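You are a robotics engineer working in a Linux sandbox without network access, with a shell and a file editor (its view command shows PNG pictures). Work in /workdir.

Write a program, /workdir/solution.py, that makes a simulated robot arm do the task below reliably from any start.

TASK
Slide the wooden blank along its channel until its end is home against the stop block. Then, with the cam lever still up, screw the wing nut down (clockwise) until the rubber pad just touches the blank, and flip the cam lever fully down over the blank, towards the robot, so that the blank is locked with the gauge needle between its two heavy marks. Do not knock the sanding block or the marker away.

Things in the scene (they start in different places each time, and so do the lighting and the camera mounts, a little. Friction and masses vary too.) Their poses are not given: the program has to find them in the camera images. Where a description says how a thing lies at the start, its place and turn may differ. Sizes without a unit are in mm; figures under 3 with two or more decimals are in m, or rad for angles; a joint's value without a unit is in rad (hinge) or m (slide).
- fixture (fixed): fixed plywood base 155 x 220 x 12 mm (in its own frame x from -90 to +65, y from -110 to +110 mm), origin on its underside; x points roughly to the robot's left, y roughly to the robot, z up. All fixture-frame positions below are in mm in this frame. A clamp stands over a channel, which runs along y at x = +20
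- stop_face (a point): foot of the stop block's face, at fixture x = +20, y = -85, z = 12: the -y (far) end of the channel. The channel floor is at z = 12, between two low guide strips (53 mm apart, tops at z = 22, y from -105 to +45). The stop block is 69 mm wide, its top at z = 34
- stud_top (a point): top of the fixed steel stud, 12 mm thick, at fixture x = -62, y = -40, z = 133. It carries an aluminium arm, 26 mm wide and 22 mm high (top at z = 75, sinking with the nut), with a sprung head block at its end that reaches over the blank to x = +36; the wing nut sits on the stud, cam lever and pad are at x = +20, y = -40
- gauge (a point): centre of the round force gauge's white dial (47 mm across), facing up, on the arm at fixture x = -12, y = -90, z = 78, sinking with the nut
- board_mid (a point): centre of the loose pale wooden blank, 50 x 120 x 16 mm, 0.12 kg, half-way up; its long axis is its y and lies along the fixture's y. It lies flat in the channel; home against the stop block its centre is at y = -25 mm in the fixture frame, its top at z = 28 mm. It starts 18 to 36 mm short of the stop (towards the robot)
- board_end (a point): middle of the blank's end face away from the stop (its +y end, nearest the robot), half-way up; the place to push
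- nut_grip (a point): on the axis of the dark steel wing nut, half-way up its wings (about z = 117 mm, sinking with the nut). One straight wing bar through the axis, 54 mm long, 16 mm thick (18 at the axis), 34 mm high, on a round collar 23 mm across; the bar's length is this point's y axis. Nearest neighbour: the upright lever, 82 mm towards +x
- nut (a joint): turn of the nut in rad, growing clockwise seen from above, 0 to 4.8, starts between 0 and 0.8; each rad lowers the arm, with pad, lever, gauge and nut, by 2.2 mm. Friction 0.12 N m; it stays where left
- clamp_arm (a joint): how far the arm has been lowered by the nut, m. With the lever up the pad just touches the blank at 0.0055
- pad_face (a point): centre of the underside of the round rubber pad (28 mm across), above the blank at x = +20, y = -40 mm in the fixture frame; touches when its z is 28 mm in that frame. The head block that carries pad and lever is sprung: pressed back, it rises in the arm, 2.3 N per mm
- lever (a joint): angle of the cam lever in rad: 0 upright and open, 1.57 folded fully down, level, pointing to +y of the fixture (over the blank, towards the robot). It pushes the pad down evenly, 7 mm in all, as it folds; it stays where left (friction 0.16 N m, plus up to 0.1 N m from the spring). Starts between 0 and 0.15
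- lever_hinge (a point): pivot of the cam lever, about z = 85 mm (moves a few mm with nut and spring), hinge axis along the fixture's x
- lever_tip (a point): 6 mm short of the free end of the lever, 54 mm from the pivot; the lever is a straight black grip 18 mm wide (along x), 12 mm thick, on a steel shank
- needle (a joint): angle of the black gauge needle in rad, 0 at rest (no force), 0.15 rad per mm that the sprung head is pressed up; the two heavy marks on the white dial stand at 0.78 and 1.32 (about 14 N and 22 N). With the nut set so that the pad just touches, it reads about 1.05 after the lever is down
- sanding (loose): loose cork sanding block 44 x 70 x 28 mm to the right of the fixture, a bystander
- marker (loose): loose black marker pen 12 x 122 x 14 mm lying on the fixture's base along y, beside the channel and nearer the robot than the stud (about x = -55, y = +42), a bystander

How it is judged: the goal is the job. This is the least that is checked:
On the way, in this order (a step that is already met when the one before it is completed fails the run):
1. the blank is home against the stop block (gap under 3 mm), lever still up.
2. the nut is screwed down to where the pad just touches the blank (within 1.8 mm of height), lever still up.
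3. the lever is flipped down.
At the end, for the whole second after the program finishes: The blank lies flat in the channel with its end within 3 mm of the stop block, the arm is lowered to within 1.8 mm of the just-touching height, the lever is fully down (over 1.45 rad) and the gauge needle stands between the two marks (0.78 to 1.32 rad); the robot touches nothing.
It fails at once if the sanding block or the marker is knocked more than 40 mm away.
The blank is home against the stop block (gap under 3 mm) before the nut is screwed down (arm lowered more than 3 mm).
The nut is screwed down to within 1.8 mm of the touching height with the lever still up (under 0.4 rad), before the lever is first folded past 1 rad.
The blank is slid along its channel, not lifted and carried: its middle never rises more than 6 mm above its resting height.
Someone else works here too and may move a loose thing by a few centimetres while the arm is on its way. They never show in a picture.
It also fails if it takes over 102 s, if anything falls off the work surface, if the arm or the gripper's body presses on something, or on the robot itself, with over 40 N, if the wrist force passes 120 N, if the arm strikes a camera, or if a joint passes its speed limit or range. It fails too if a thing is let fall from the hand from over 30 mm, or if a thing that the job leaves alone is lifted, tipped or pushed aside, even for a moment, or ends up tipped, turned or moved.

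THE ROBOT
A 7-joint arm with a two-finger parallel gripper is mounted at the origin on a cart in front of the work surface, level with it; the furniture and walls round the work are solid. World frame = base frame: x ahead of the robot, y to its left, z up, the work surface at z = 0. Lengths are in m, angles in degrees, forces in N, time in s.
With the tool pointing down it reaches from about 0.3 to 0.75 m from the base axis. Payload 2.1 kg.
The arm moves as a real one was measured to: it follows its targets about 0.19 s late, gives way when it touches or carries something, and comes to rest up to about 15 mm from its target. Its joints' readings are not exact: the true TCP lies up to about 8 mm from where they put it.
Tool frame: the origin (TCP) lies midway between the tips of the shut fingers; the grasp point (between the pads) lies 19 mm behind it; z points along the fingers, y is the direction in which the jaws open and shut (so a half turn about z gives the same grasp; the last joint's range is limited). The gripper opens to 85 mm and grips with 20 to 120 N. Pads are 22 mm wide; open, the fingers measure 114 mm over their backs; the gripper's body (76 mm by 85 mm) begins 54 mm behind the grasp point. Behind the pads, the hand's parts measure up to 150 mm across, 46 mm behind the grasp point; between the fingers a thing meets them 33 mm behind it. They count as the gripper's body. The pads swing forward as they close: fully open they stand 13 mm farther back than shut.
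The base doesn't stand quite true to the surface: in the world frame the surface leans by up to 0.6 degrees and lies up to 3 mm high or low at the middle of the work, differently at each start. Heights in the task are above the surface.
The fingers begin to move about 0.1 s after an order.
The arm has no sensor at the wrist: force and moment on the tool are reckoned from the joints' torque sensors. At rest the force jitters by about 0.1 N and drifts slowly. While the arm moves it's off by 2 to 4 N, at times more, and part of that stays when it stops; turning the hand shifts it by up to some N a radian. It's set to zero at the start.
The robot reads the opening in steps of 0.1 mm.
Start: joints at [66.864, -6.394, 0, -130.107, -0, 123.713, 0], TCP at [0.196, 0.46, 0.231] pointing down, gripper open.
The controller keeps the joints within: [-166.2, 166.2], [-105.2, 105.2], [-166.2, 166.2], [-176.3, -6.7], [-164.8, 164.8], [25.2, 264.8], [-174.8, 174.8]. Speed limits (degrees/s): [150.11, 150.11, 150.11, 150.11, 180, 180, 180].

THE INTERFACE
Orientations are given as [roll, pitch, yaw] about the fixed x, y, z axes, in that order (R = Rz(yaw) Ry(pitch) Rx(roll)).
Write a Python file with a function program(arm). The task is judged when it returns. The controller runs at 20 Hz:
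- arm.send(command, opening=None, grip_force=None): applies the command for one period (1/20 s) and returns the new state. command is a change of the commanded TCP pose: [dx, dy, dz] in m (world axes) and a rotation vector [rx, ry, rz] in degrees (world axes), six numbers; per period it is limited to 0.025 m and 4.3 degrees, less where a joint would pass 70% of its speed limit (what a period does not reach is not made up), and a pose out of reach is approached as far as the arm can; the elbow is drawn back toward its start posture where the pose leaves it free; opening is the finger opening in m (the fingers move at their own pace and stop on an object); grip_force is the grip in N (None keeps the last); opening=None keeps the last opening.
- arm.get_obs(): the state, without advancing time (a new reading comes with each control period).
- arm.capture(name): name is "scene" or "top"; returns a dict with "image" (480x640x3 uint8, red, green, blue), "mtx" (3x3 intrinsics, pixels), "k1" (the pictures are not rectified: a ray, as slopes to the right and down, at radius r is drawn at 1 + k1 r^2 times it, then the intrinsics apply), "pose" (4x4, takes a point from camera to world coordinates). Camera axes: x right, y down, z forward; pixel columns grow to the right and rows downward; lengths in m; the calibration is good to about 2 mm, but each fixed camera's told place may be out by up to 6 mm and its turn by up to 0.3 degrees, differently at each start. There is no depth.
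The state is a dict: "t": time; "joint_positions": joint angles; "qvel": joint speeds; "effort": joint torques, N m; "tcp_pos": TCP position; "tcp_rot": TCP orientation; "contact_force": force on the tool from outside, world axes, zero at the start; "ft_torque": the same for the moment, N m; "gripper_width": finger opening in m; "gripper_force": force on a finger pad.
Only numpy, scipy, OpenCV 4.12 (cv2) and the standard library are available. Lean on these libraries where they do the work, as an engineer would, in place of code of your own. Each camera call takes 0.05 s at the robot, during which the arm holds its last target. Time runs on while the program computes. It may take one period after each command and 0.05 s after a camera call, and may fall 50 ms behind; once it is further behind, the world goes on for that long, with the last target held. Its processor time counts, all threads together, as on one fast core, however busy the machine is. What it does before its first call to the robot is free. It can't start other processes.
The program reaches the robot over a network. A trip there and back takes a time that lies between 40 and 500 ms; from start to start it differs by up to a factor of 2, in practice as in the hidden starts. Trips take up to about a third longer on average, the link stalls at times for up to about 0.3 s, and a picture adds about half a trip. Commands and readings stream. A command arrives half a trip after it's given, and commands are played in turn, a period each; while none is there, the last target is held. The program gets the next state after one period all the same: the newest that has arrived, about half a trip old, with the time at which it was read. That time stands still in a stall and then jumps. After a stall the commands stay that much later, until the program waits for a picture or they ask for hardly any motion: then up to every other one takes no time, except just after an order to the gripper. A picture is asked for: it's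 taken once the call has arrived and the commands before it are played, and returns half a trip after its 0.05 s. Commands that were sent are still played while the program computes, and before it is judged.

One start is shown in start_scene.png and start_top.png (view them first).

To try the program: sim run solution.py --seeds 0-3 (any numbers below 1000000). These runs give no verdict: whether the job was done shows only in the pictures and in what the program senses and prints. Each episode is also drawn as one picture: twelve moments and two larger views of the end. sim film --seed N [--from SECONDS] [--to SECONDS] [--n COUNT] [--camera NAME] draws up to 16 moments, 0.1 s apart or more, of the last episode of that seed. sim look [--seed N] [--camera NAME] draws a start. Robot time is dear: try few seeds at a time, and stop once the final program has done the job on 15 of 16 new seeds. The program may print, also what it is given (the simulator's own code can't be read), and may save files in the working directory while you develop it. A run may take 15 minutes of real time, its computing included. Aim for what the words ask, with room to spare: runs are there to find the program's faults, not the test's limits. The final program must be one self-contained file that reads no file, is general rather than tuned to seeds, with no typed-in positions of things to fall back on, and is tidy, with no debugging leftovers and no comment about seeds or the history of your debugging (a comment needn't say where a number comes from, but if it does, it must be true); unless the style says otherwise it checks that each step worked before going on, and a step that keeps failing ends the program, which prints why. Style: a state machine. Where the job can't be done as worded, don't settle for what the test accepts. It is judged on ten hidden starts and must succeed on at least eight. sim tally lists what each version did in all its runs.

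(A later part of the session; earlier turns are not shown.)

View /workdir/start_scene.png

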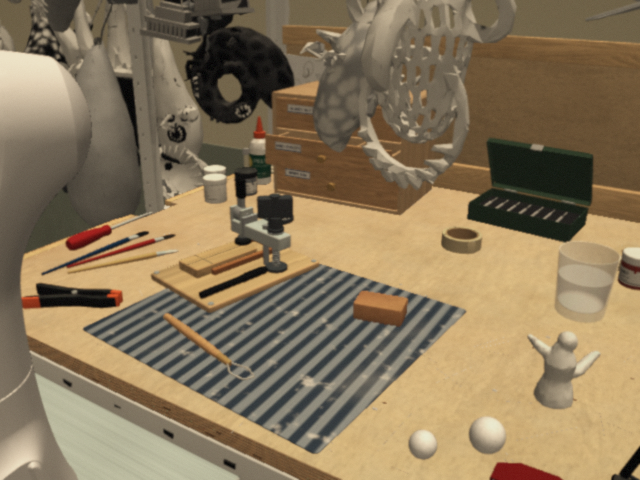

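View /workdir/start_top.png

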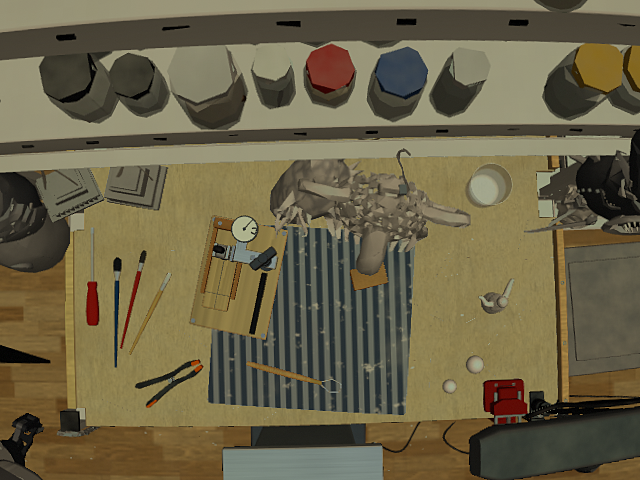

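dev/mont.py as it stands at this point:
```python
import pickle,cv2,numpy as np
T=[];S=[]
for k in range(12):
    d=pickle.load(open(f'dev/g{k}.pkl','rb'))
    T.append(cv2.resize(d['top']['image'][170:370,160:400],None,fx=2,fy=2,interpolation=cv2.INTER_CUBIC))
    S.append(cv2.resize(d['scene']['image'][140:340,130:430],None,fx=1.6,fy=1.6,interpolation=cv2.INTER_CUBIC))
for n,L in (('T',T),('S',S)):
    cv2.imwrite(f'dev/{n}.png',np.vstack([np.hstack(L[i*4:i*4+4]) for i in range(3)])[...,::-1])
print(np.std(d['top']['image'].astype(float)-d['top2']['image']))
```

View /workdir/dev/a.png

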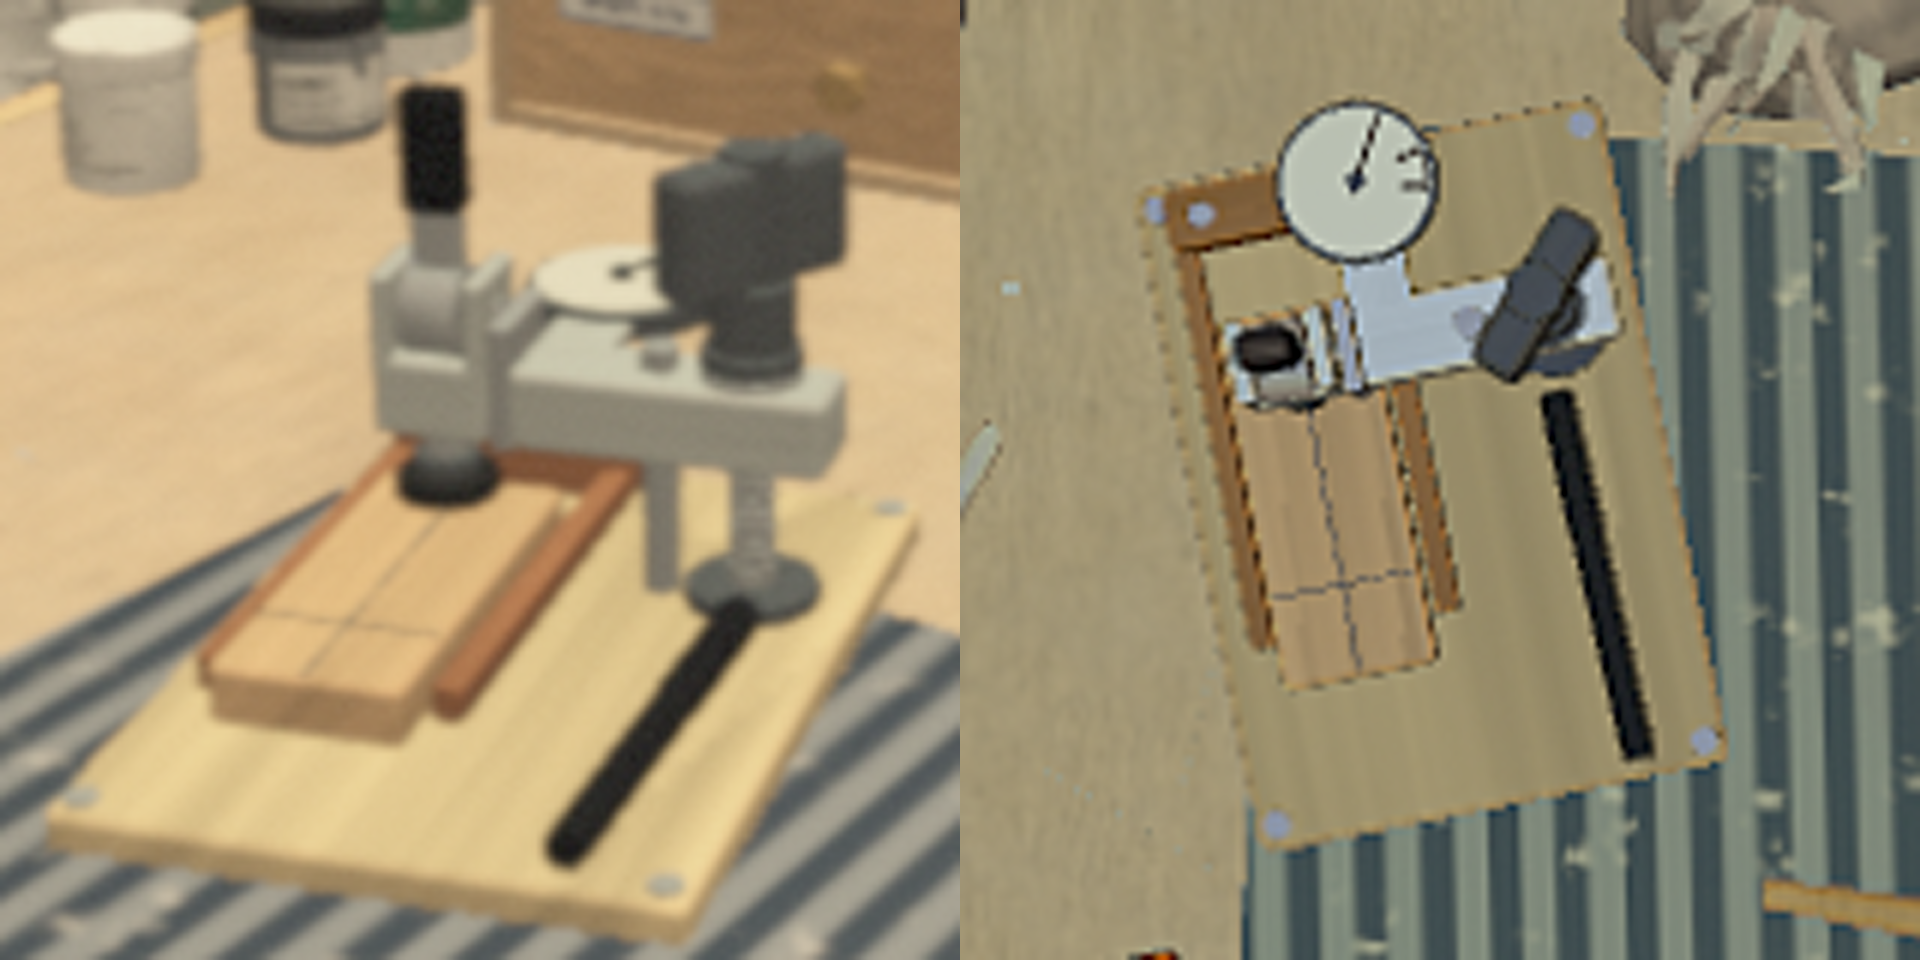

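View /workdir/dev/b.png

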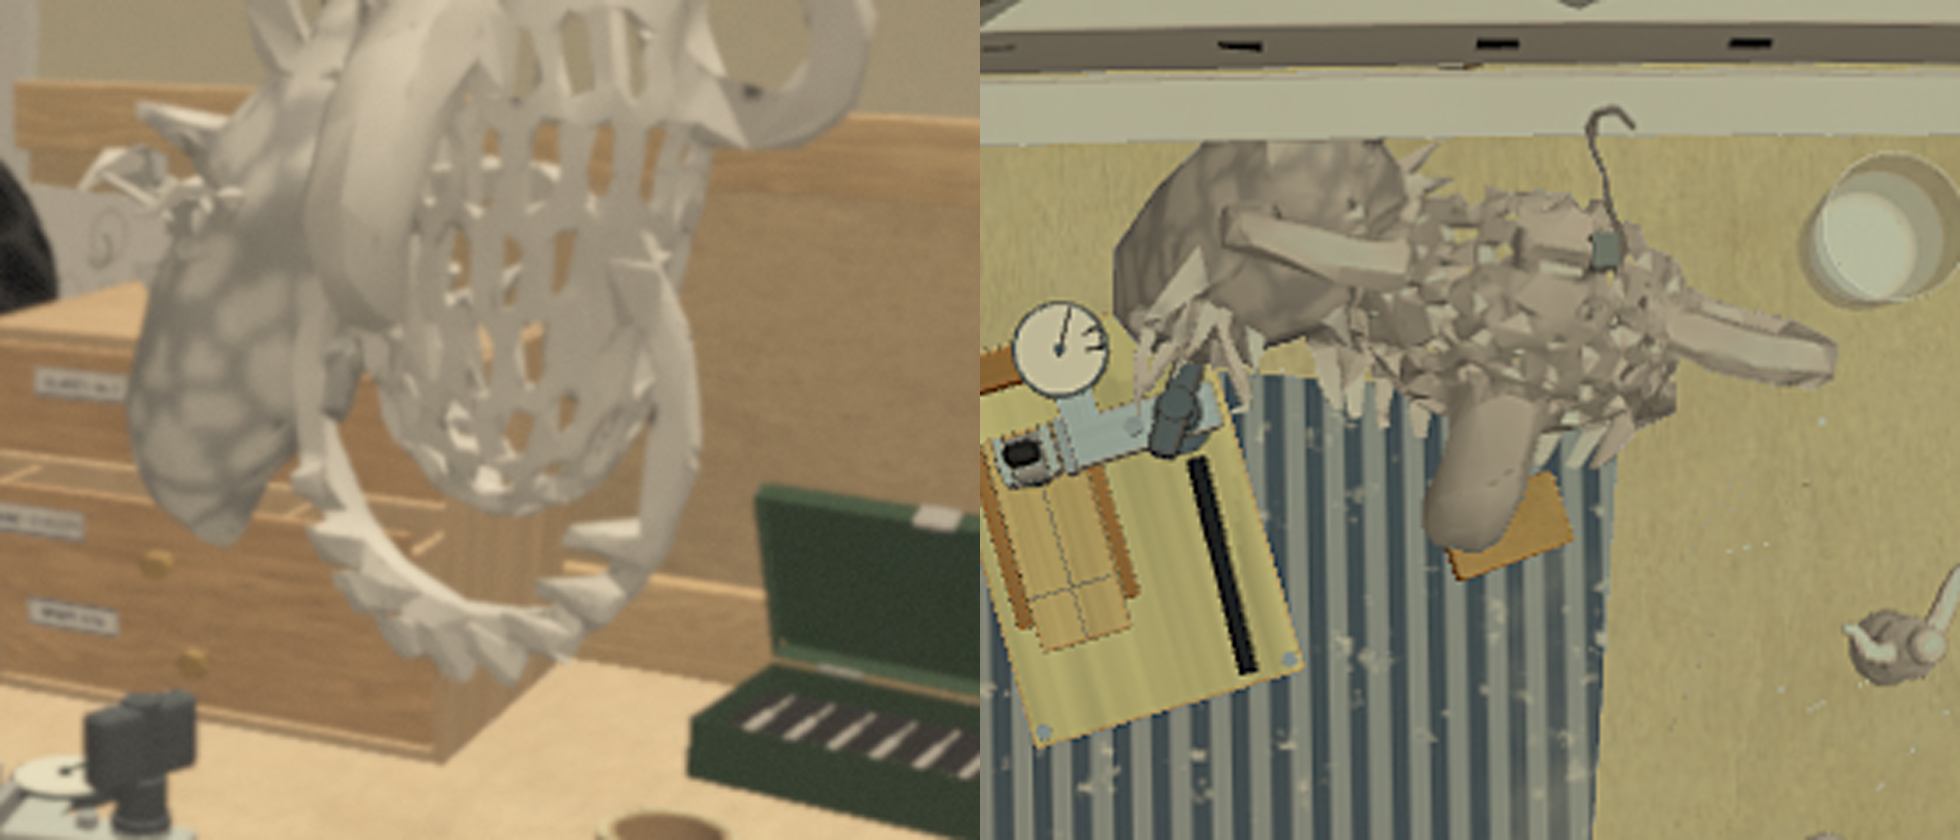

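```bash
cd /workdir; cat > dev/t.py <<'E'
import pickle,cv2,numpy as np
np.set_printoptions(precision=4,suppress=True)
def L(k): return pickle.load(open(f'dev/g{k}.pkl','rb'))
def ray(c,uv):
    p=cv2.undistortPoints(np.array([[uv]],float),c['mtx'],np.array([c['k1'],0,0,0]))[0,0]
    d=c['pose'][:3,:3]@np.r_[p,1]; return c['pose'][:3,3],d/np.linalg.norm(d)
def tri(d,s,t):
    A=0;b=0
    R=[ray(d['scene'],s),ray(d['top'],t)]
    for o,v in R:
        P=np.eye(3)-np.outer(v,v);A=A+P;b=b+P@o
    x=np.linalg.solve(A,b);return x,np.linalg.norm(np.cross(x-R[0][0],R[0][1]))
d=L(1)
S=lambda x,y:(280+x/3.5,y/3.5); T=lambda x,y:(230+(x-980)/3.5,100+y/3.5)
for n,s,t in [('claw',S(85,185),T(1140,410)),('jaw',S(480,670),T(1580,450)),('horn',S(330,230),T(1460,530)),('blob',S(200,400),T(1220,250)),('nut',S(140,705),T(1178,405)),('horn2',S(870,30),T(1830,360))]:
    print(n,tri(d,s,t))
E
python3 dev/t.py
```

```text
claw (array([0.5376, 0.023 , 0.3414]), np.float64(0.005176700778072998))
jaw (array([ 0.5189, -0.1698,  0.1887]), np.float64(0.010629353542196128))
horn (array([ 0.4832, -0.1095,  0.3387]), np.float64(0.0031577137014209005))
blob (array([ 0.6105, -0.0006,  0.2498]), np.float64(0.00821852945481383))
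nut (array([0.5557, 0.0111, 0.1301]), np.float64(0.0046407718195119775))
horn2 (array([ 0.5473, -0.2587,  0.4012]), np.float64(0.005673437524152538))
```

```bash
cd /workdir; cat > dev/o.py <<'E'
exec(open('dev/t.py').read().split('d=L(1)')[0])
from scipy.optimize import least_squares
def proj(c,P):
    p=(P-c['pose'][:3,3])@c['pose'][:3,:3]; s=p[:,:2]/p[:,2:]; s=s*(1+c['k1']*(s**2).sum(1,keepdims=True))
    return s@c['mtx'][:2,:2].T+c['mtx'][:2,2]
def W(p,P):
    c,s=np.cos(p[3]),np.sin(p[3]); return np.array(P)/1000@np.array([[c,s,0],[-s,c,0],[0,0,1]])+p[:3]
def box(x0,x1,y0,y1,z0,z1):
    C=np.array([[x,y,z] for x in(x0,x1) for y in (y0,y1) for z in(z0,z1)],float)
    return [C[[i,j]] for i in range(8) for j in range(i) if bin(i^j).count('1')==1]
def circ(x,y,z,r):
    a=np.linspace(0,6.284,30);return [np.c_[x+r*np.cos(a),y+r*np.sin(a),z+0*a]]
M=box(-90,65,-110,110,0,12)+box(-14.5,-6.5,-105,45,12,22)+box(46.5,54.5,-105,45,12,22)+box(-14.5,54.5,-105,-85,12,34)+box(-82,0,-53,-27,53,75)+box(4,36,-55,-25,53,93)+box(11,29,-46,-34,113,145)+circ(-62,-40,16,18)+circ(20,-40,33.5,14)+circ(-12,-90,78,23.5)+circ(-62,-40,100,11.5)+circ(-62,-40,134,9)
out=[]
for k,n,x0,y0,off,pts in [(1,'scene',195,175,0,[((65,110,12),(48,815)),((-90,110,12),(692,912)),((-90,-110,12),(920,508)),((20,-40,144),(432,90)),((-62,-40,133),(752,152))]),(8,'top',160,195,960,[((65,110,12),(1263,852)),((-90,110,12),(1728,757)),((-90,-110,12),(1594,98)),((-12,-90,78),(1357,182))])]:
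    d=L(k);c=d[n]
    P=[p for p,_ in pts];U=np.array([((u-off+.5)/6-.5+x0,(v+.5)/6-.5+y0) for _,(u,v) in pts])
    r=least_squares(lambda p:np.r_[(proj(c,W(p,P))-U).ravel(),p[2]*50],[.5,.1,0,1.57]);print(r.x,r.fun)
    f=10;y0+=5;x0+=0
    im=255*(((c['image']/1.+d[n+'2']['image'])/510)**.7)
    im=cv2.resize(im[y0:y0+155,x0:x0+160],None,fx=f,fy=f,interpolation=cv2.INTER_CUBIC).clip(0,255).astype(np.uint8)[...,::-1].copy()
    for e in M:
        u=(proj(c,W(r.x,e))-[x0,y0]+.5)*f
        cv2.polylines(im,[u.astype(np.int32)],False,(255,0,0),1,cv2.LINE_AA)
    cv2.imwrite(f'dev/o_{n}.png',im)
E
python3 dev/o.py
```

View /workdir/dev/o_scene.png

View /workdir/dev/o_top.png

```text
[ 0.5103  0.0613 -0.0051  1.8447] [-0.1126  0.5522 -0.1365 -0.0761  0.3799 -1.2509  0.2741 -0.2901 -0.3411
  0.8914 -0.2528]
[ 0.4802  0.1196 -0.0044  1.7451] [-0.0818 -0.1113  0.1678  0.0616  0.2297 -0.0852 -0.3028  0.1269 -0.2203]
```

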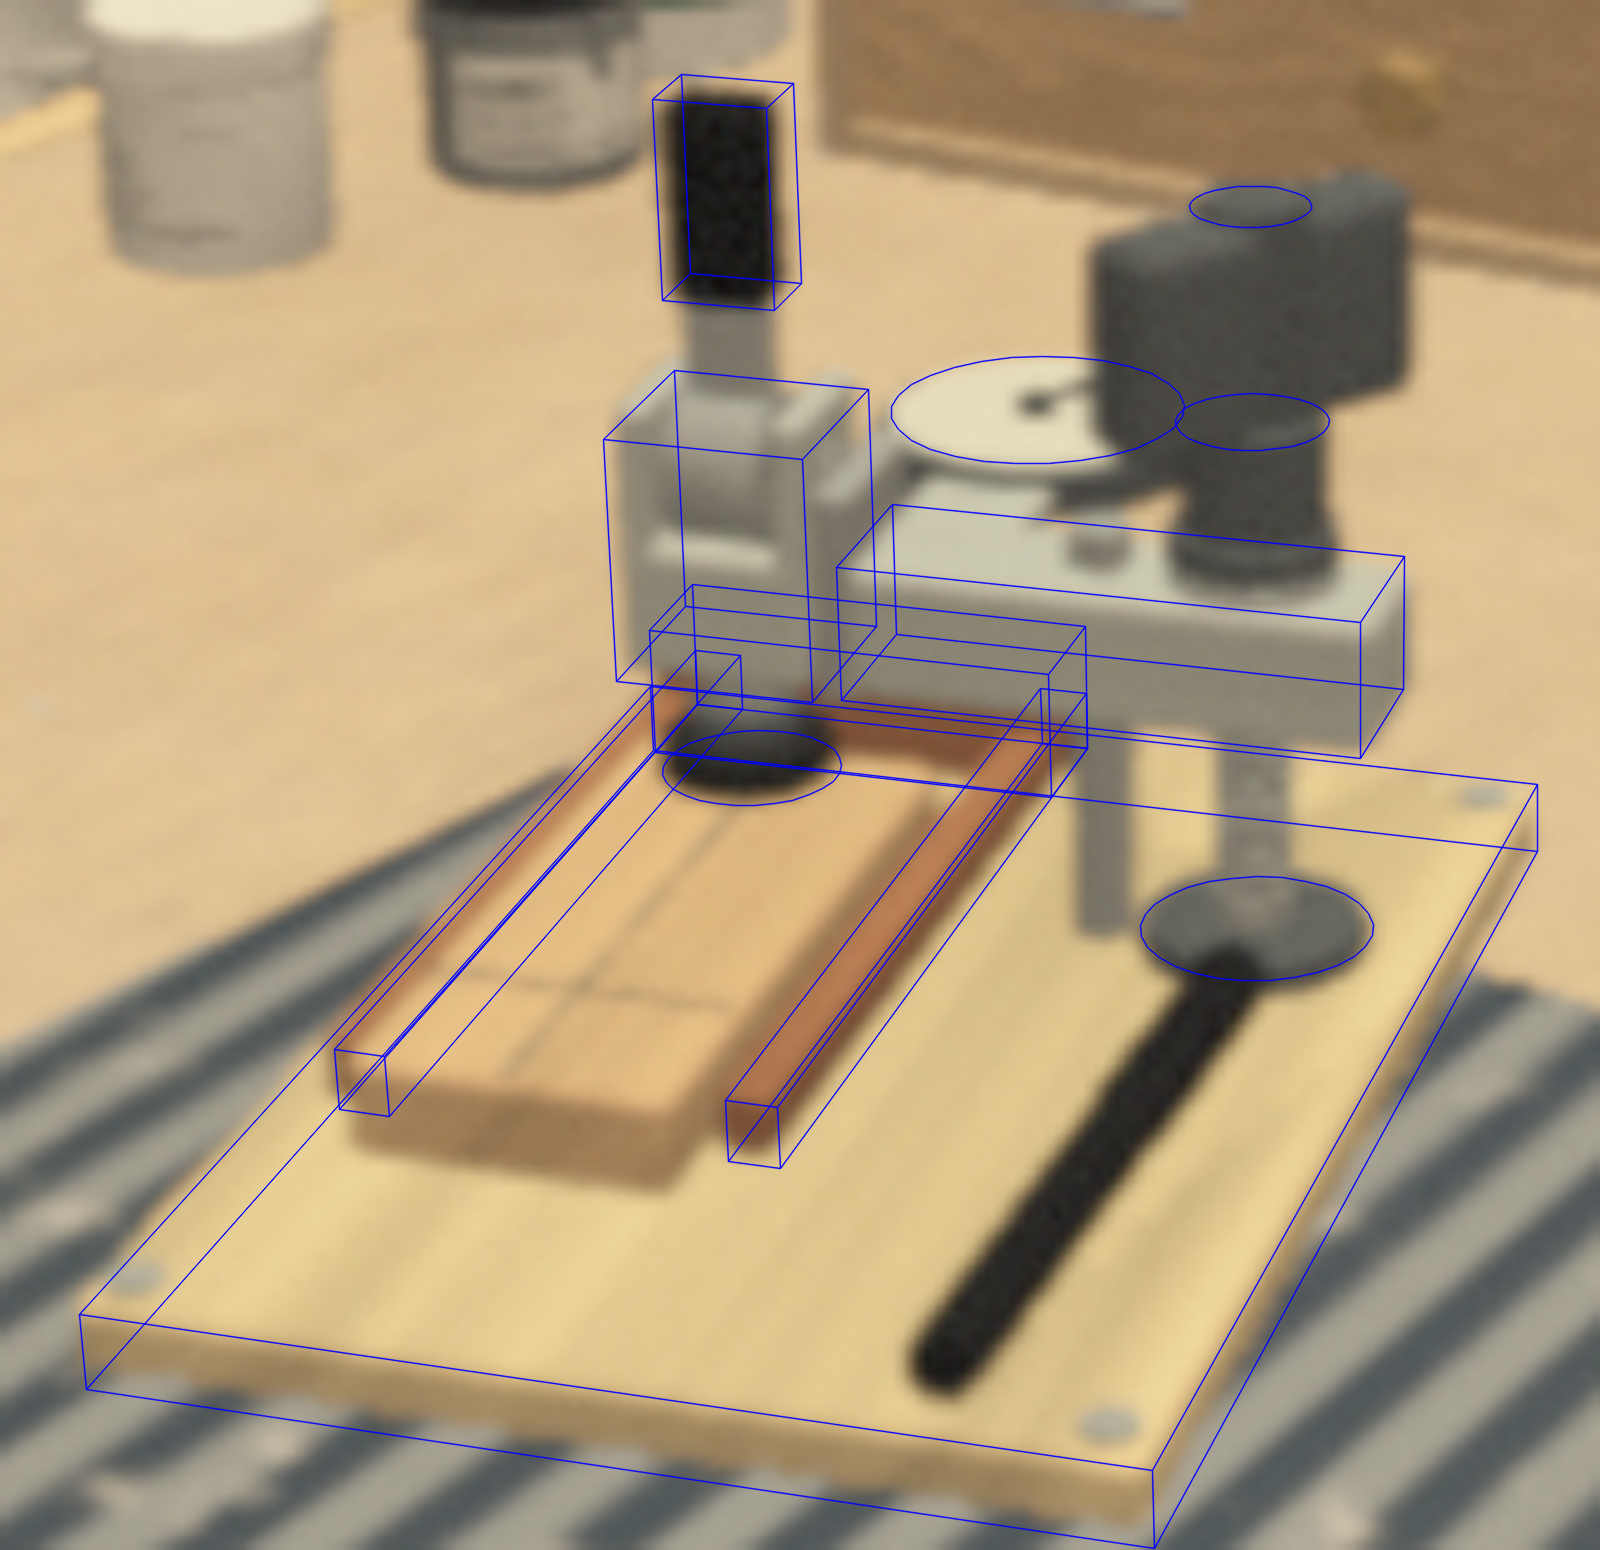

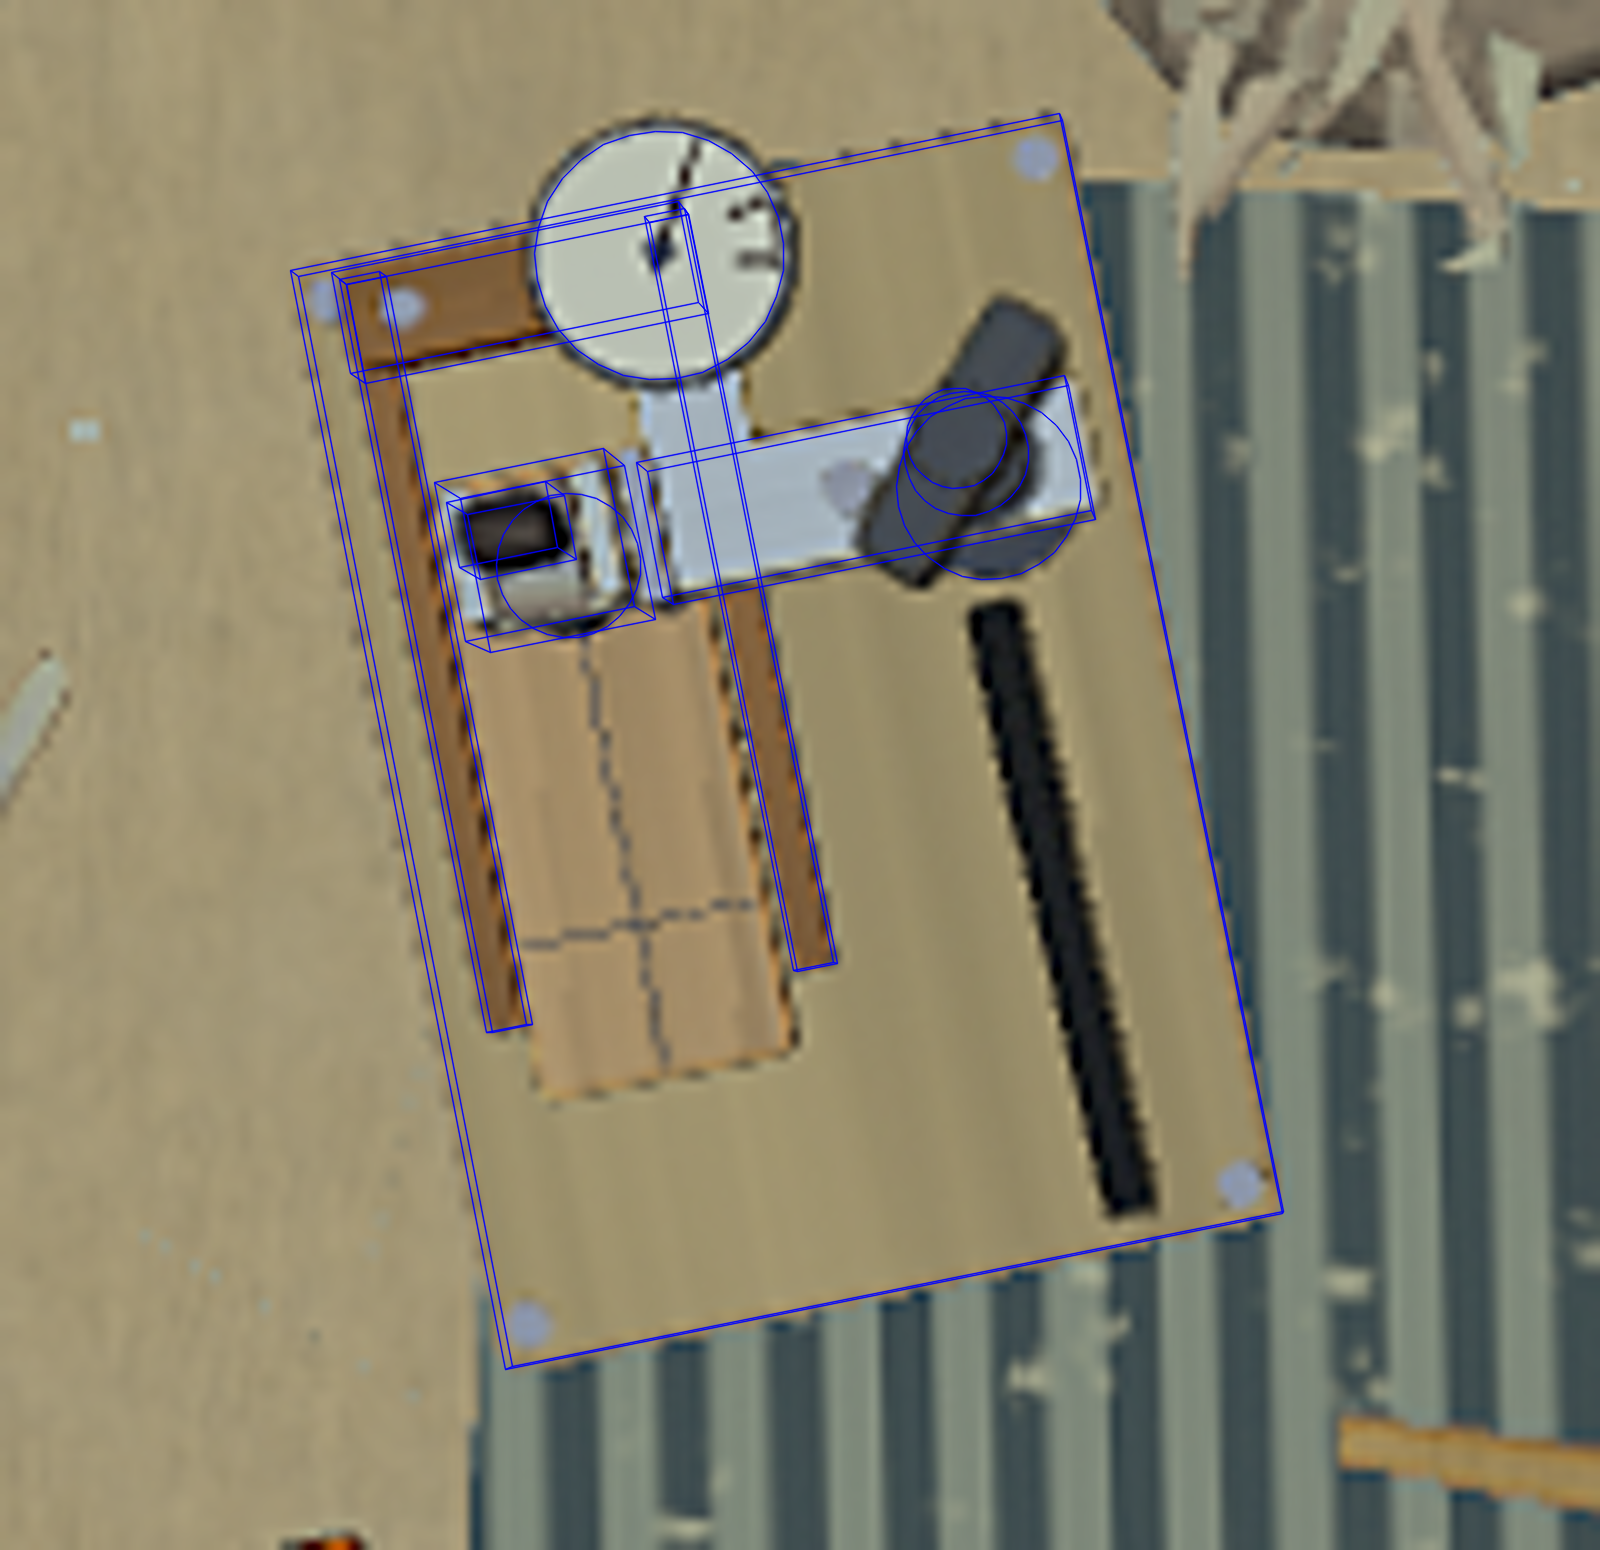

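```bash
cd /workdir; cat > dev/vision.py <<'E'
import cv2
import numpy as np
from scipy.ndimage import map_coordinates, maximum_filter
from scipy.optimize import least_squares
from scipy.spatial.transform import Rotation

cv2.setNumThreads(1)

# ------------------------------------------------------------------ fixture
# Fixture frame, mm and rad.
CHANNEL_X = 20.0
BASE_TOP = 12.0
BLANK_HOME_END = 35.0            # y of the blank's near end when it is home
STUD = np.array([-62.0, -40.0, 0.0])
NUT_TOP = 134.0
NUT_PITCH = 2.2                  # mm per rad
NUT_TOUCH = 5.5 / NUT_PITCH      # turn at which the pad just touches
HINGE = np.array([20.0, -40.0, 85.0])
LEVER_DOWN = np.pi / 2
GAUGE = np.array([-12.0, -90.0, 78.0])


def rot_z(angle):
    return Rotation.from_rotvec([0.0, 0.0, angle]).as_matrix()


def rot_x(angle):
    return Rotation.from_rotvec([angle, 0.0, 0.0]).as_matrix()


class Box:
    """A cuboid given by its extents, then turned and shifted."""

    def __init__(self, xs, ys, zs, turn=np.eye(3), shift=(0, 0, 0)):
        low, high = np.array([xs, ys, zs], float).T
        self.half = (high - low) / 2
        self.turn = turn
        self.centre = turn @ (high + low) / 2 + shift

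    def edges(self, step):
        """Points along the twelve edges, and the edges' directions."""
        points, along = [], []
        for axis in range(3):
            count = max(1, int(2 * self.half[axis] / step))
            run = ((np.arange(count) + 0.5) / count * 2 - 1) * (self.half[axis] - 1)
            for a, b in ((1, 1), (1, -1), (-1, 1), (-1, -1)):
                unit = np.roll([0, a, b], axis) * self.half
                points.append(unit + np.outer(run, np.eye(3)[axis]))
                along.append(np.tile(self.turn[:, axis], (count, 1)))
        return np.vstack(points) @ self.turn.T + self.centre, np.vstack(along)

    def hides(self, points, eye):
        """Which points have this box between them and the eye."""
        start = (points - self.centre) @ self.turn
        ray = (eye - points) @ self.turn + 1e-9
        t = np.stack([(s * (self.half - 0.3) - start) / ray for s in (-1, 1)])
        return np.maximum(t.min(0).max(1), 0) < t.max(0).min(1)


def blank_box(end_y):
    return Box((-5, 45), (end_y - 120, end_y), (12, 28))


def nut_box(nut):
    return Box((-7.5, 7.5), (-26.5, 26.5), (100.5, 133.5), rot_z(-nut), STUD - [0, 0, NUT_PITCH * nut])


def hinge_at(nut, lever):
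    """The pivot sinks with the nut and rises with the cam once the pad bears on the blank."""
    drop = NUT_PITCH * nut
    rise = max(0.0, drop + 7.0 * lever / LEVER_DOWN - NUT_PITCH * NUT_TOUCH)
    return HINGE + [0, 0, rise - drop]


def lever_box(nut, lever):
    return Box((-8, 8), (-5.5, 5.5), (29, 59.5), rot_x(-lever), hinge_at(nut, lever))


def fixture_boxes(nut, lever, end_y):
    sink = (0, 0, -NUT_PITCH * nut)
    return {
        "base": Box((-90, 65), (-110, 110), (2, 12)),
        "guide_right": Box((-14.5, -6.5), (-85, 45), (12, 22)),
        "guide_left": Box((46.5, 54.5), (-85, 45), (12, 22)),
        "stop": Box((-14.5, 54.5), (-105, -85), (12, 34)),
        "arm": Box((-82, 2), (-53, -27), (53, 75), shift=sink),
        "head": Box((4, 35), (-53, -27), (53, 94), shift=sink),
        "gauge": Box((-34, 10), (-112, -68), (68, 78), shift=sink),
        "collar": Box((-72, -52), (-50, -30), (12, 100)),
        "blank": blank_box(end_y),
        "nut": nut_box(nut),
        "lever": lever_box(nut, lever),
    }


class Frame:
    """Pose of the fixture: maps its mm to world m."""

    def __init__(self, origin, turn):
        self.origin, self.turn = np.array(origin, float), turn

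    def to_world(self, points):
        return np.asarray(points, float) @ self.turn.T / 1000 + self.origin

    def to_local(self, points):
        return (np.asarray(points) - self.origin) @ self.turn * 1000

    @property
    def yaw(self):
        return np.arctan2(self.turn[1, 0], self.turn[0, 0])


# ------------------------------------------------------------------- vision
class Picture:
    """One camera picture with its calibration."""

    def __init__(self, shot):
        self.mtx, self.k1 = np.array(shot["mtx"]), shot["k1"]
        self.pose = np.array(shot["pose"])
        self.rgb = cv2.GaussianBlur(shot["image"].astype(np.float32), (0, 0), 0.7)
        self.grey = self.rgb.mean(2)
        self.level = float(np.median(self.grey[200:400, 100:540]))
        tone = np.log(self.rgb + 0.25 * self.level)
        self.slope = np.dstack([cv2.Sobel(tone, cv2.CV_32F, dx, 1 - dx, scale=1 / 8) for dx in (1, 0)])

    def project(self, world):
        p = (world - self.pose[:3, 3]) @ self.pose[:3, :3]
        s = p[..., :2] / p[..., 2:]
        s = s * (1 + self.k1 * (s * s).sum(-1, keepdims=True))
        return s @ self.mtx[:2, :2].T + self.mtx[:2, 2]

    @staticmethod
    def sample(image, pixels):
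        """Values of an image at a 2-D array of pixel positions."""
        return cv2.remap(image, pixels.astype(np.float32), None, cv2.INTER_LINEAR)

    def across(self, pixels, normals, offsets):
        """Colour gradient across edges: one row per edge point, one column per offset."""
        at = pixels[:, None] + normals[:, None] * np.asarray(offsets, float)[:, None]
        gx, gy = (self.sample(np.ascontiguousarray(self.slope[..., i:i + 3]), at) for i in (0, 3))
        nx, ny = normals[:, 0, None, None], normals[:, 1, None, None]
        normal = np.linalg.norm(gx * nx + gy * ny, axis=2)
        tangent = np.linalg.norm(gx * ny - gy * nx, axis=2)
        return np.maximum(normal - tangent, 0)

    def visible_edges(self, frame, boxes, names, step=5.0):
        """Edge points of the named boxes that no box hides, with their normals in the picture."""
        points, along = (np.vstack(part) for part in zip(*(boxes[n].edges(step) for n in names)))
        eye = frame.to_local(self.pose[:3, 3])
        seen = ~np.any([box.hides(points, eye) for box in boxes.values()], axis=0)
        points, along = points[seen], along[seen]
        tangent = self.project(frame.to_world(points + along)) - self.project(frame.to_world(points))
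        length = np.linalg.norm(tangent, axis=1)
        keep = length > 0.2
        return points[keep], (tangent[:, ::-1] * [1, -1] / length[:, None])[keep]

    def edge_support(self, frame, points, normals):
        """How clearly the picture shows an edge at each point, 0 to 1."""
        strength = self.across(self.project(frame.to_world(points)), normals, [0.0])[:, 0]
        return strength / (strength + EDGE_SCALE)


EDGE_SCALE = 0.06
RIGID_PARTS = ("base", "guide_right", "guide_left", "stop", "arm")


def rough_poses(scene, count=4):
    """Candidate fixture poses over the arm's reach, from where black, metal and wood should show."""
    cell, pad = 0.003, 48
    xs = np.arange(0.30 - pad * cell, 0.75 + pad * cell, cell)
    ys = np.arange(-0.35 - pad * cell, 0.35 + pad * cell, cell)
    grid = np.stack(np.meshgrid(xs, ys, indexing="ij"), -1)
    dark = np.clip((0.75 - scene.grey / scene.level) / 0.35, 0, 1)
    red, blue = scene.rgb[..., 0], scene.rgb[..., 2]
    warmth = (red - blue) / (red + blue + 1)
    warmth /= np.percentile(warmth[200:400, 100:540], 70)
    wood = np.clip((warmth - 0.4) / 0.4, 0, 1) * (1 - dark)
    maps = {"dark": dark, "light": 1 - dark, "wood": wood, "metal": (1 - wood) * (1 - dark)}
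    clues = [
        ("dark", 1.0, [(-62 + dx, -40 + dy, z) for dx, dy in ((0, 0), (4, 4), (-4, -4)) for z in (88, 108, 126)]),
        ("dark", 1.0, [(20, -38, z) for z in (118, 126, 136)] + [(20, -40, 36)] * 2),
        ("light", 0.5, [(-8, -40, 118), (48, -40, 108), (20, -40, 103), (-62, -40, 40)]),
        ("metal", 1.0, [(x, -27, 63) for x in range(-75, 31, 15)]),
        ("wood", 1.0, [(x, y, 12) for x, y in ((-82, 90), (-82, 30), (-82, -30), (-30, 100), (-30, 60),
                                               (10, 100), (50, 95), (-82, -85))]),
    ]
    planes = {(kind, z): scene.sample(maps[kind], scene.project(np.dstack([grid, np.full(grid.shape[:2], z / 1000)])))
              for kind, z in {(kind, p[2]) for kind, _, points in clues for p in points}}
    yaws = np.radians(np.arange(45, 136, 3))
    rows, cols = len(xs) - 2 * pad, len(ys) - 2 * pad
    score = np.zeros((len(yaws), rows, cols), np.float32)
    for layer, yaw in zip(score, yaws):
        for kind, weight, points in clues:
            shifts = np.rint(np.array(points) @ rot_z(yaw).T / 1000 / cell).astype(int) + pad
            for (i, j, _), point in zip(shifts, points):
                layer += weight / len(points) * planes[kind, point[2]][i:i + rows, j:j + cols]
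    peaks = np.argwhere((score == maximum_filter(score, (5, 9, 9))) & (score > 0.85 * score.max()))
    peaks = peaks[np.argsort(-score[tuple(peaks.T)])][:count]
    return [Frame([xs[i + pad], ys[j + pad], 0], rot_z(yaws[k])) for k, i, j in peaks]


def snap(picture, frame, boxes, reach):
    """The nearby pose (shift and yaw) whose edges one picture supports best, and that support."""
    best = (-1.0, None)
    shifts = np.stack(np.meshgrid(*[np.arange(-reach, reach + 0.1, 1.0)] * 2), -1).reshape(-1, 2)
    offsets = np.arange(-1.5 * reach, 1.5 * reach + 0.6, 0.5)
    for turn in np.radians(np.arange(-6, 6.1, 1.5)):
        trial = Frame(frame.origin, rot_z(frame.yaw + turn))
        points, normals = picture.visible_edges(trial, boxes, RIGID_PARTS + ("nut", "lever"), 8.0)
        strength = picture.across(picture.project(trial.to_world(points)), normals, offsets)
        index = np.rint((normals @ shifts.T - offsets[0]) / 0.5).astype(int)
        support = np.take_along_axis(strength / (strength + EDGE_SCALE), index, 1).mean(0)
        if support.max() > best[0]:
            best = (support.max(), trial, shifts[support.argmax()])
    support, trial, shift = best
    jacobian = (picture.project(trial.origin + 0.001 * np.eye(3)[:2]) - picture.project(trial.origin)).T
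    move = np.linalg.solve(jacobian, shift) * 0.001
    return support, Frame(trial.origin + np.r_[move, 0], trial.turn)


def fit_edges(pictures, frames, boxes):
    """Refine on the rigid parts' edges. The cameras share the fixture's turn; as each camera's
    calibration is a little out, each sees it at a place of its own."""
    def unpack(p):
        turn = Rotation.from_rotvec([p[1], p[2], 0]).as_matrix() @ rot_z(p[0])
        return [Frame(origin, turn) for origin in p[3:].reshape(-1, 3)]

    p = np.r_[np.mean([f.yaw for f in frames]), 0, 0, np.ravel([f.origin for f in frames])]
    for reach in (2.5, 2.0, 1.5, 1.5):
        offsets = np.arange(-reach, reach + 0.01, 0.125)
        matches = []
        for picture, frame in zip(pictures, unpack(p)):
            points, normals = picture.visible_edges(frame, boxes, RIGID_PARTS, 4.0)
            pixels = picture.project(frame.to_world(points))
            strength = picture.across(pixels, normals, offsets)
            peak, height = strength.argmax(1), strength.max(1)
            weight = height / (height + EDGE_SCALE) * (peak > 0) * (peak < len(offsets) - 1)
            matches.append((points, normals, pixels + normals * offsets[peak, None], weight))

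        def misfit(q):
            rows = [((picture.project(frame.to_world(points)) - found) * normals).sum(1) * weight
                    for picture, frame, (points, normals, found, weight) in zip(pictures, unpack(q), matches)]
            prior = np.r_[q[1:3] / 0.01, q[5::3] / 0.005]
            return np.concatenate(rows + [np.repeat(prior, 16) / 4])

        p = least_squares(misfit, p, loss="soft_l1", f_scale=0.3, x_scale=0.001, max_nfev=8).x
    return unpack(p)


def scan(pictures, frames, part, values, make_boxes, select=None):
    """The value at which a moving part's edges show best, and how clearly they show there."""
    support = []
    for value in values:
        boxes = make_boxes(value)
        views = []
        for picture, frame in zip(pictures, frames):
            points, normals = picture.visible_edges(frame, boxes, (part,), 3.0)
            if select is not None:
                keep = select(points, value)
                points, normals = points[keep], normals[keep]
            views.append(picture.edge_support(frame, points, normals).mean())
        support.append(np.mean(views))
    best = int(np.argmax(support))
    return float(values[best]), float(support[best]), np.array(support)
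E
cat > dev/tv.py <<'E'
import sys,pickle,time,glob
sys.path.insert(0,'dev')
from vision import *
np.set_printoptions(precision=4,suppress=True)
ims=[];ims2=[]
for k in range(12):
    d=pickle.load(open(f'dev/g{k}.pkl','rb'))
    t=time.process_time()
    P=[Picture(d['scene']),Picture(d['top'])]
    c=rough_poses(P[0]);t1=time.process_time()-t
    B=fixture_boxes(.4,.07,62)
    res=[]
    for f in c:
        s0,f0=snap(P[0],f,B,8); s1,f1=snap(P[1],f0,B,12); res.append((s0+s1,s0,s1,f0,f1))
    r=max(res,key=lambda r:r[0]);t2=time.process_time()-t
    F=fit_edges(P,r[3:],B);t3=time.process_time()-t
    nut,ns,_=scan(P,F,'nut',np.arange(-1,2.1,.05),lambda v:fixture_boxes(v,.07,62))
    lev,ls,_=scan(P,F,'lever',np.arange(-.2,1.7,.05),lambda v:fixture_boxes(nut,v,62))
    e=[scan([p],[f],'blank',np.arange(30,105,1.),lambda v:fixture_boxes(nut,lev,v),lambda p,v:p[:,1]>v-.5)[:2] for p,f in zip(P,F)]
    print(k,[round(x[0],2) for x in res],np.round(r[1:3],2),F[0].origin,(F[1].origin-F[0].origin)*1000,round(np.degrees(F[0].yaw),1),np.degrees(F[0].turn[2,:2]).round(1),'nut %.2f %.2f lev %.2f %.2f'%(nut,ns,lev,ls),np.round(e,2).ravel(),'t %.1f %.1f %.1f %.1f'%(t1,t2,t3,time.process_time()-t))
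    B=fixture_boxes(nut,lev,e[0][0])
    for p,f,n,L in zip(P,F,('scene','top'),(ims,ims2)):
        c0=p.project(f.to_world([-10,0,55])).astype(int)-[96,80]
        im=cv2.resize(d[n]['image'][c0[1]:c0[1]+160,c0[0]:c0[0]+192],None,fx=2.5,fy=2.5,interpolation=cv2.INTER_CUBIC)[...,::-1].copy()
        pts,_=p.visible_edges(f,B,RIGID_PARTS+('nut','lever','blank'),3)
        for u in (p.project(f.to_world(pts))-c0+.5)*2.5: cv2.circle(im,tuple(u.astype(int)),0,(0,255,0))
        L.append(im)
for n,L in (('S',ims),('T',ims2)): cv2.imwrite(f'dev/{n}.png',np.vstack([np.hstack(L[i*4:i*4+4]) for i in range(3)]))
E
OMP_NUM_THREADS=1 python3 dev/tv.py
```

View /workdir/dev/S.png

```text
0 [np.float64(1.14), np.float64(0.97), np.float64(0.33), np.float64(0.62)] [0.52 0.62] [0.5638 0.0567 0.0047] [ 4.0647  2.8807 -7.3456] 73.0 [ 0.8 -0. ] nut -0.20 0.42 lev 0.05 0.67 [68.    0.64 71.    0.68] t 0.2 0.8 0.9 2.3
1 [np.float64(1.09), np.float64(1.14), np.float64(0.63)] [0.54 0.59] [0.5    0.0542 0.0028] [-0.9606 12.1726 -8.5863] 105.3 [-0.4 -0.3] nut 0.60 0.50 lev -0.00 0.66 [60.    0.6  62.    0.67] t 0.2 0.6 0.7 2.2
2 [np.float64(1.17), np.float64(1.07), np.float64(0.39)] [0.54 0.64] [ 0.533   0.0661 -0.0012] [ 9.2002 -2.4401 -5.4371] 75.7 [ 0.7 -0.3] nut 0.40 0.52 lev 0.05 0.68 [64.    0.63 68.    0.71] t 0.1 0.6 0.7 2.2
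3 [np.float64(1.15), np.float64(0.45), np.float64(0.72), np.float64(0.37)] [0.53 0.62] [ 0.5153  0.0656 -0.0069] [ -2.3981 -10.6159   1.7833] 93.0 [ 0. -1.] nut -0.05 0.51 lev 0.10 0.70 [59.    0.67 63.    0.62] t 0.2 0.8 0.9 2.3
4 [np.float64(1.06), np.float64(0.77), np.float64(0.61), np.float64(1.11)] [0.57 0.54] [ 0.5767  0.0489 -0.0027] [-7.674  -1.9197 -0.8776] 75.3 [ 0.8 -0.4] nut 0.85 0.41 lev 0.10 0.66 [59.    0.64 61.    0.68] t 0.1 0.8 0.9 2.3
5 [np.float64(1.07), np.float64(0.61), np.float64(0.64), np.float64(0.59)] [0.5  0.58] [ 0.5623  0.1407 -0.0031] [-1.9773 -5.3118  1.3596] 82.7 [ 1.4 -0.5] nut 0.50 0.54 lev 0.05 0.59 [59.    0.67 61.    0.62] t 0.1 0.8 0.9 2.3
6 [np.float64(0.91), np.float64(0.39)] [0.47 0.43] [0.5636 0.0121 0.0017] [-18.6179 -12.0522  -6.2451] 86.6 [1.7 0.9] nut 0.05 0.32 lev 0.25 0.43 [74.    0.64 66.    0.56] t 0.1 0.5 0.5 2.0
7 [np.float64(1.07), np.float64(0.38), np.float64(0.48)] [0.47 0.6 ] [ 0.563   0.1194 -0.0061] [-9.0079 -5.239   1.9196] 80.8 [-0.2  0.1] nut 0.15 0.51 lev 0.05 0.50 [66.    0.59 70.    0.57] t 0.1 0.6 0.7 2.1
8 [np.float64(1.11), np.float64(0.67), np.float64(0.63), np.float64(0.42)] [0.49 0.61] [ 0.4831  0.1202 -0.001 ] [-3.2241 -1.2537  0.4421] 99.9 [ 0.6 -0. ] nut 0.75 0.60 lev -0.00 0.69 [57.    0.66 62.    0.56] t 0.1 0.8 0.9 2.3
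9 [np.float64(1.08), np.float64(1.18), np.float64(0.64), np.float64(0.47)] [0.57 0.6 ] [0.5184 0.0929 0.0004] [ 9.2931 -1.7585 -3.7124] 99.6 [0.7 0. ] nut 0.15 0.49 lev 0.10 0.75 [68.    0.67 71.    0.76] t 0.1 0.8 0.9 2.3
10 [np.float64(1.0), np.float64(0.64)] [0.47 0.52] [0.5324 0.0138 0.0046] [-0.8153 -0.2273 -6.659 ] 78.0 [0.9 0.4] nut 0.05 0.45 lev 0.15 0.47 [53.    0.58 57.    0.65] t 0.1 0.5 0.6 2.0
11 [np.float64(1.1), np.float64(1.08), np.float64(0.95)] [0.52 0.58] [ 0.5185  0.1069 -0.0071] [-4.4972 -3.2838 -7.1402] 73.9 [0.3 0. ] nut 0.85 0.72 lev 0.05 0.65 [69.    0.61 72.    0.64] t 0.1 0.6 0.7 2.2
```

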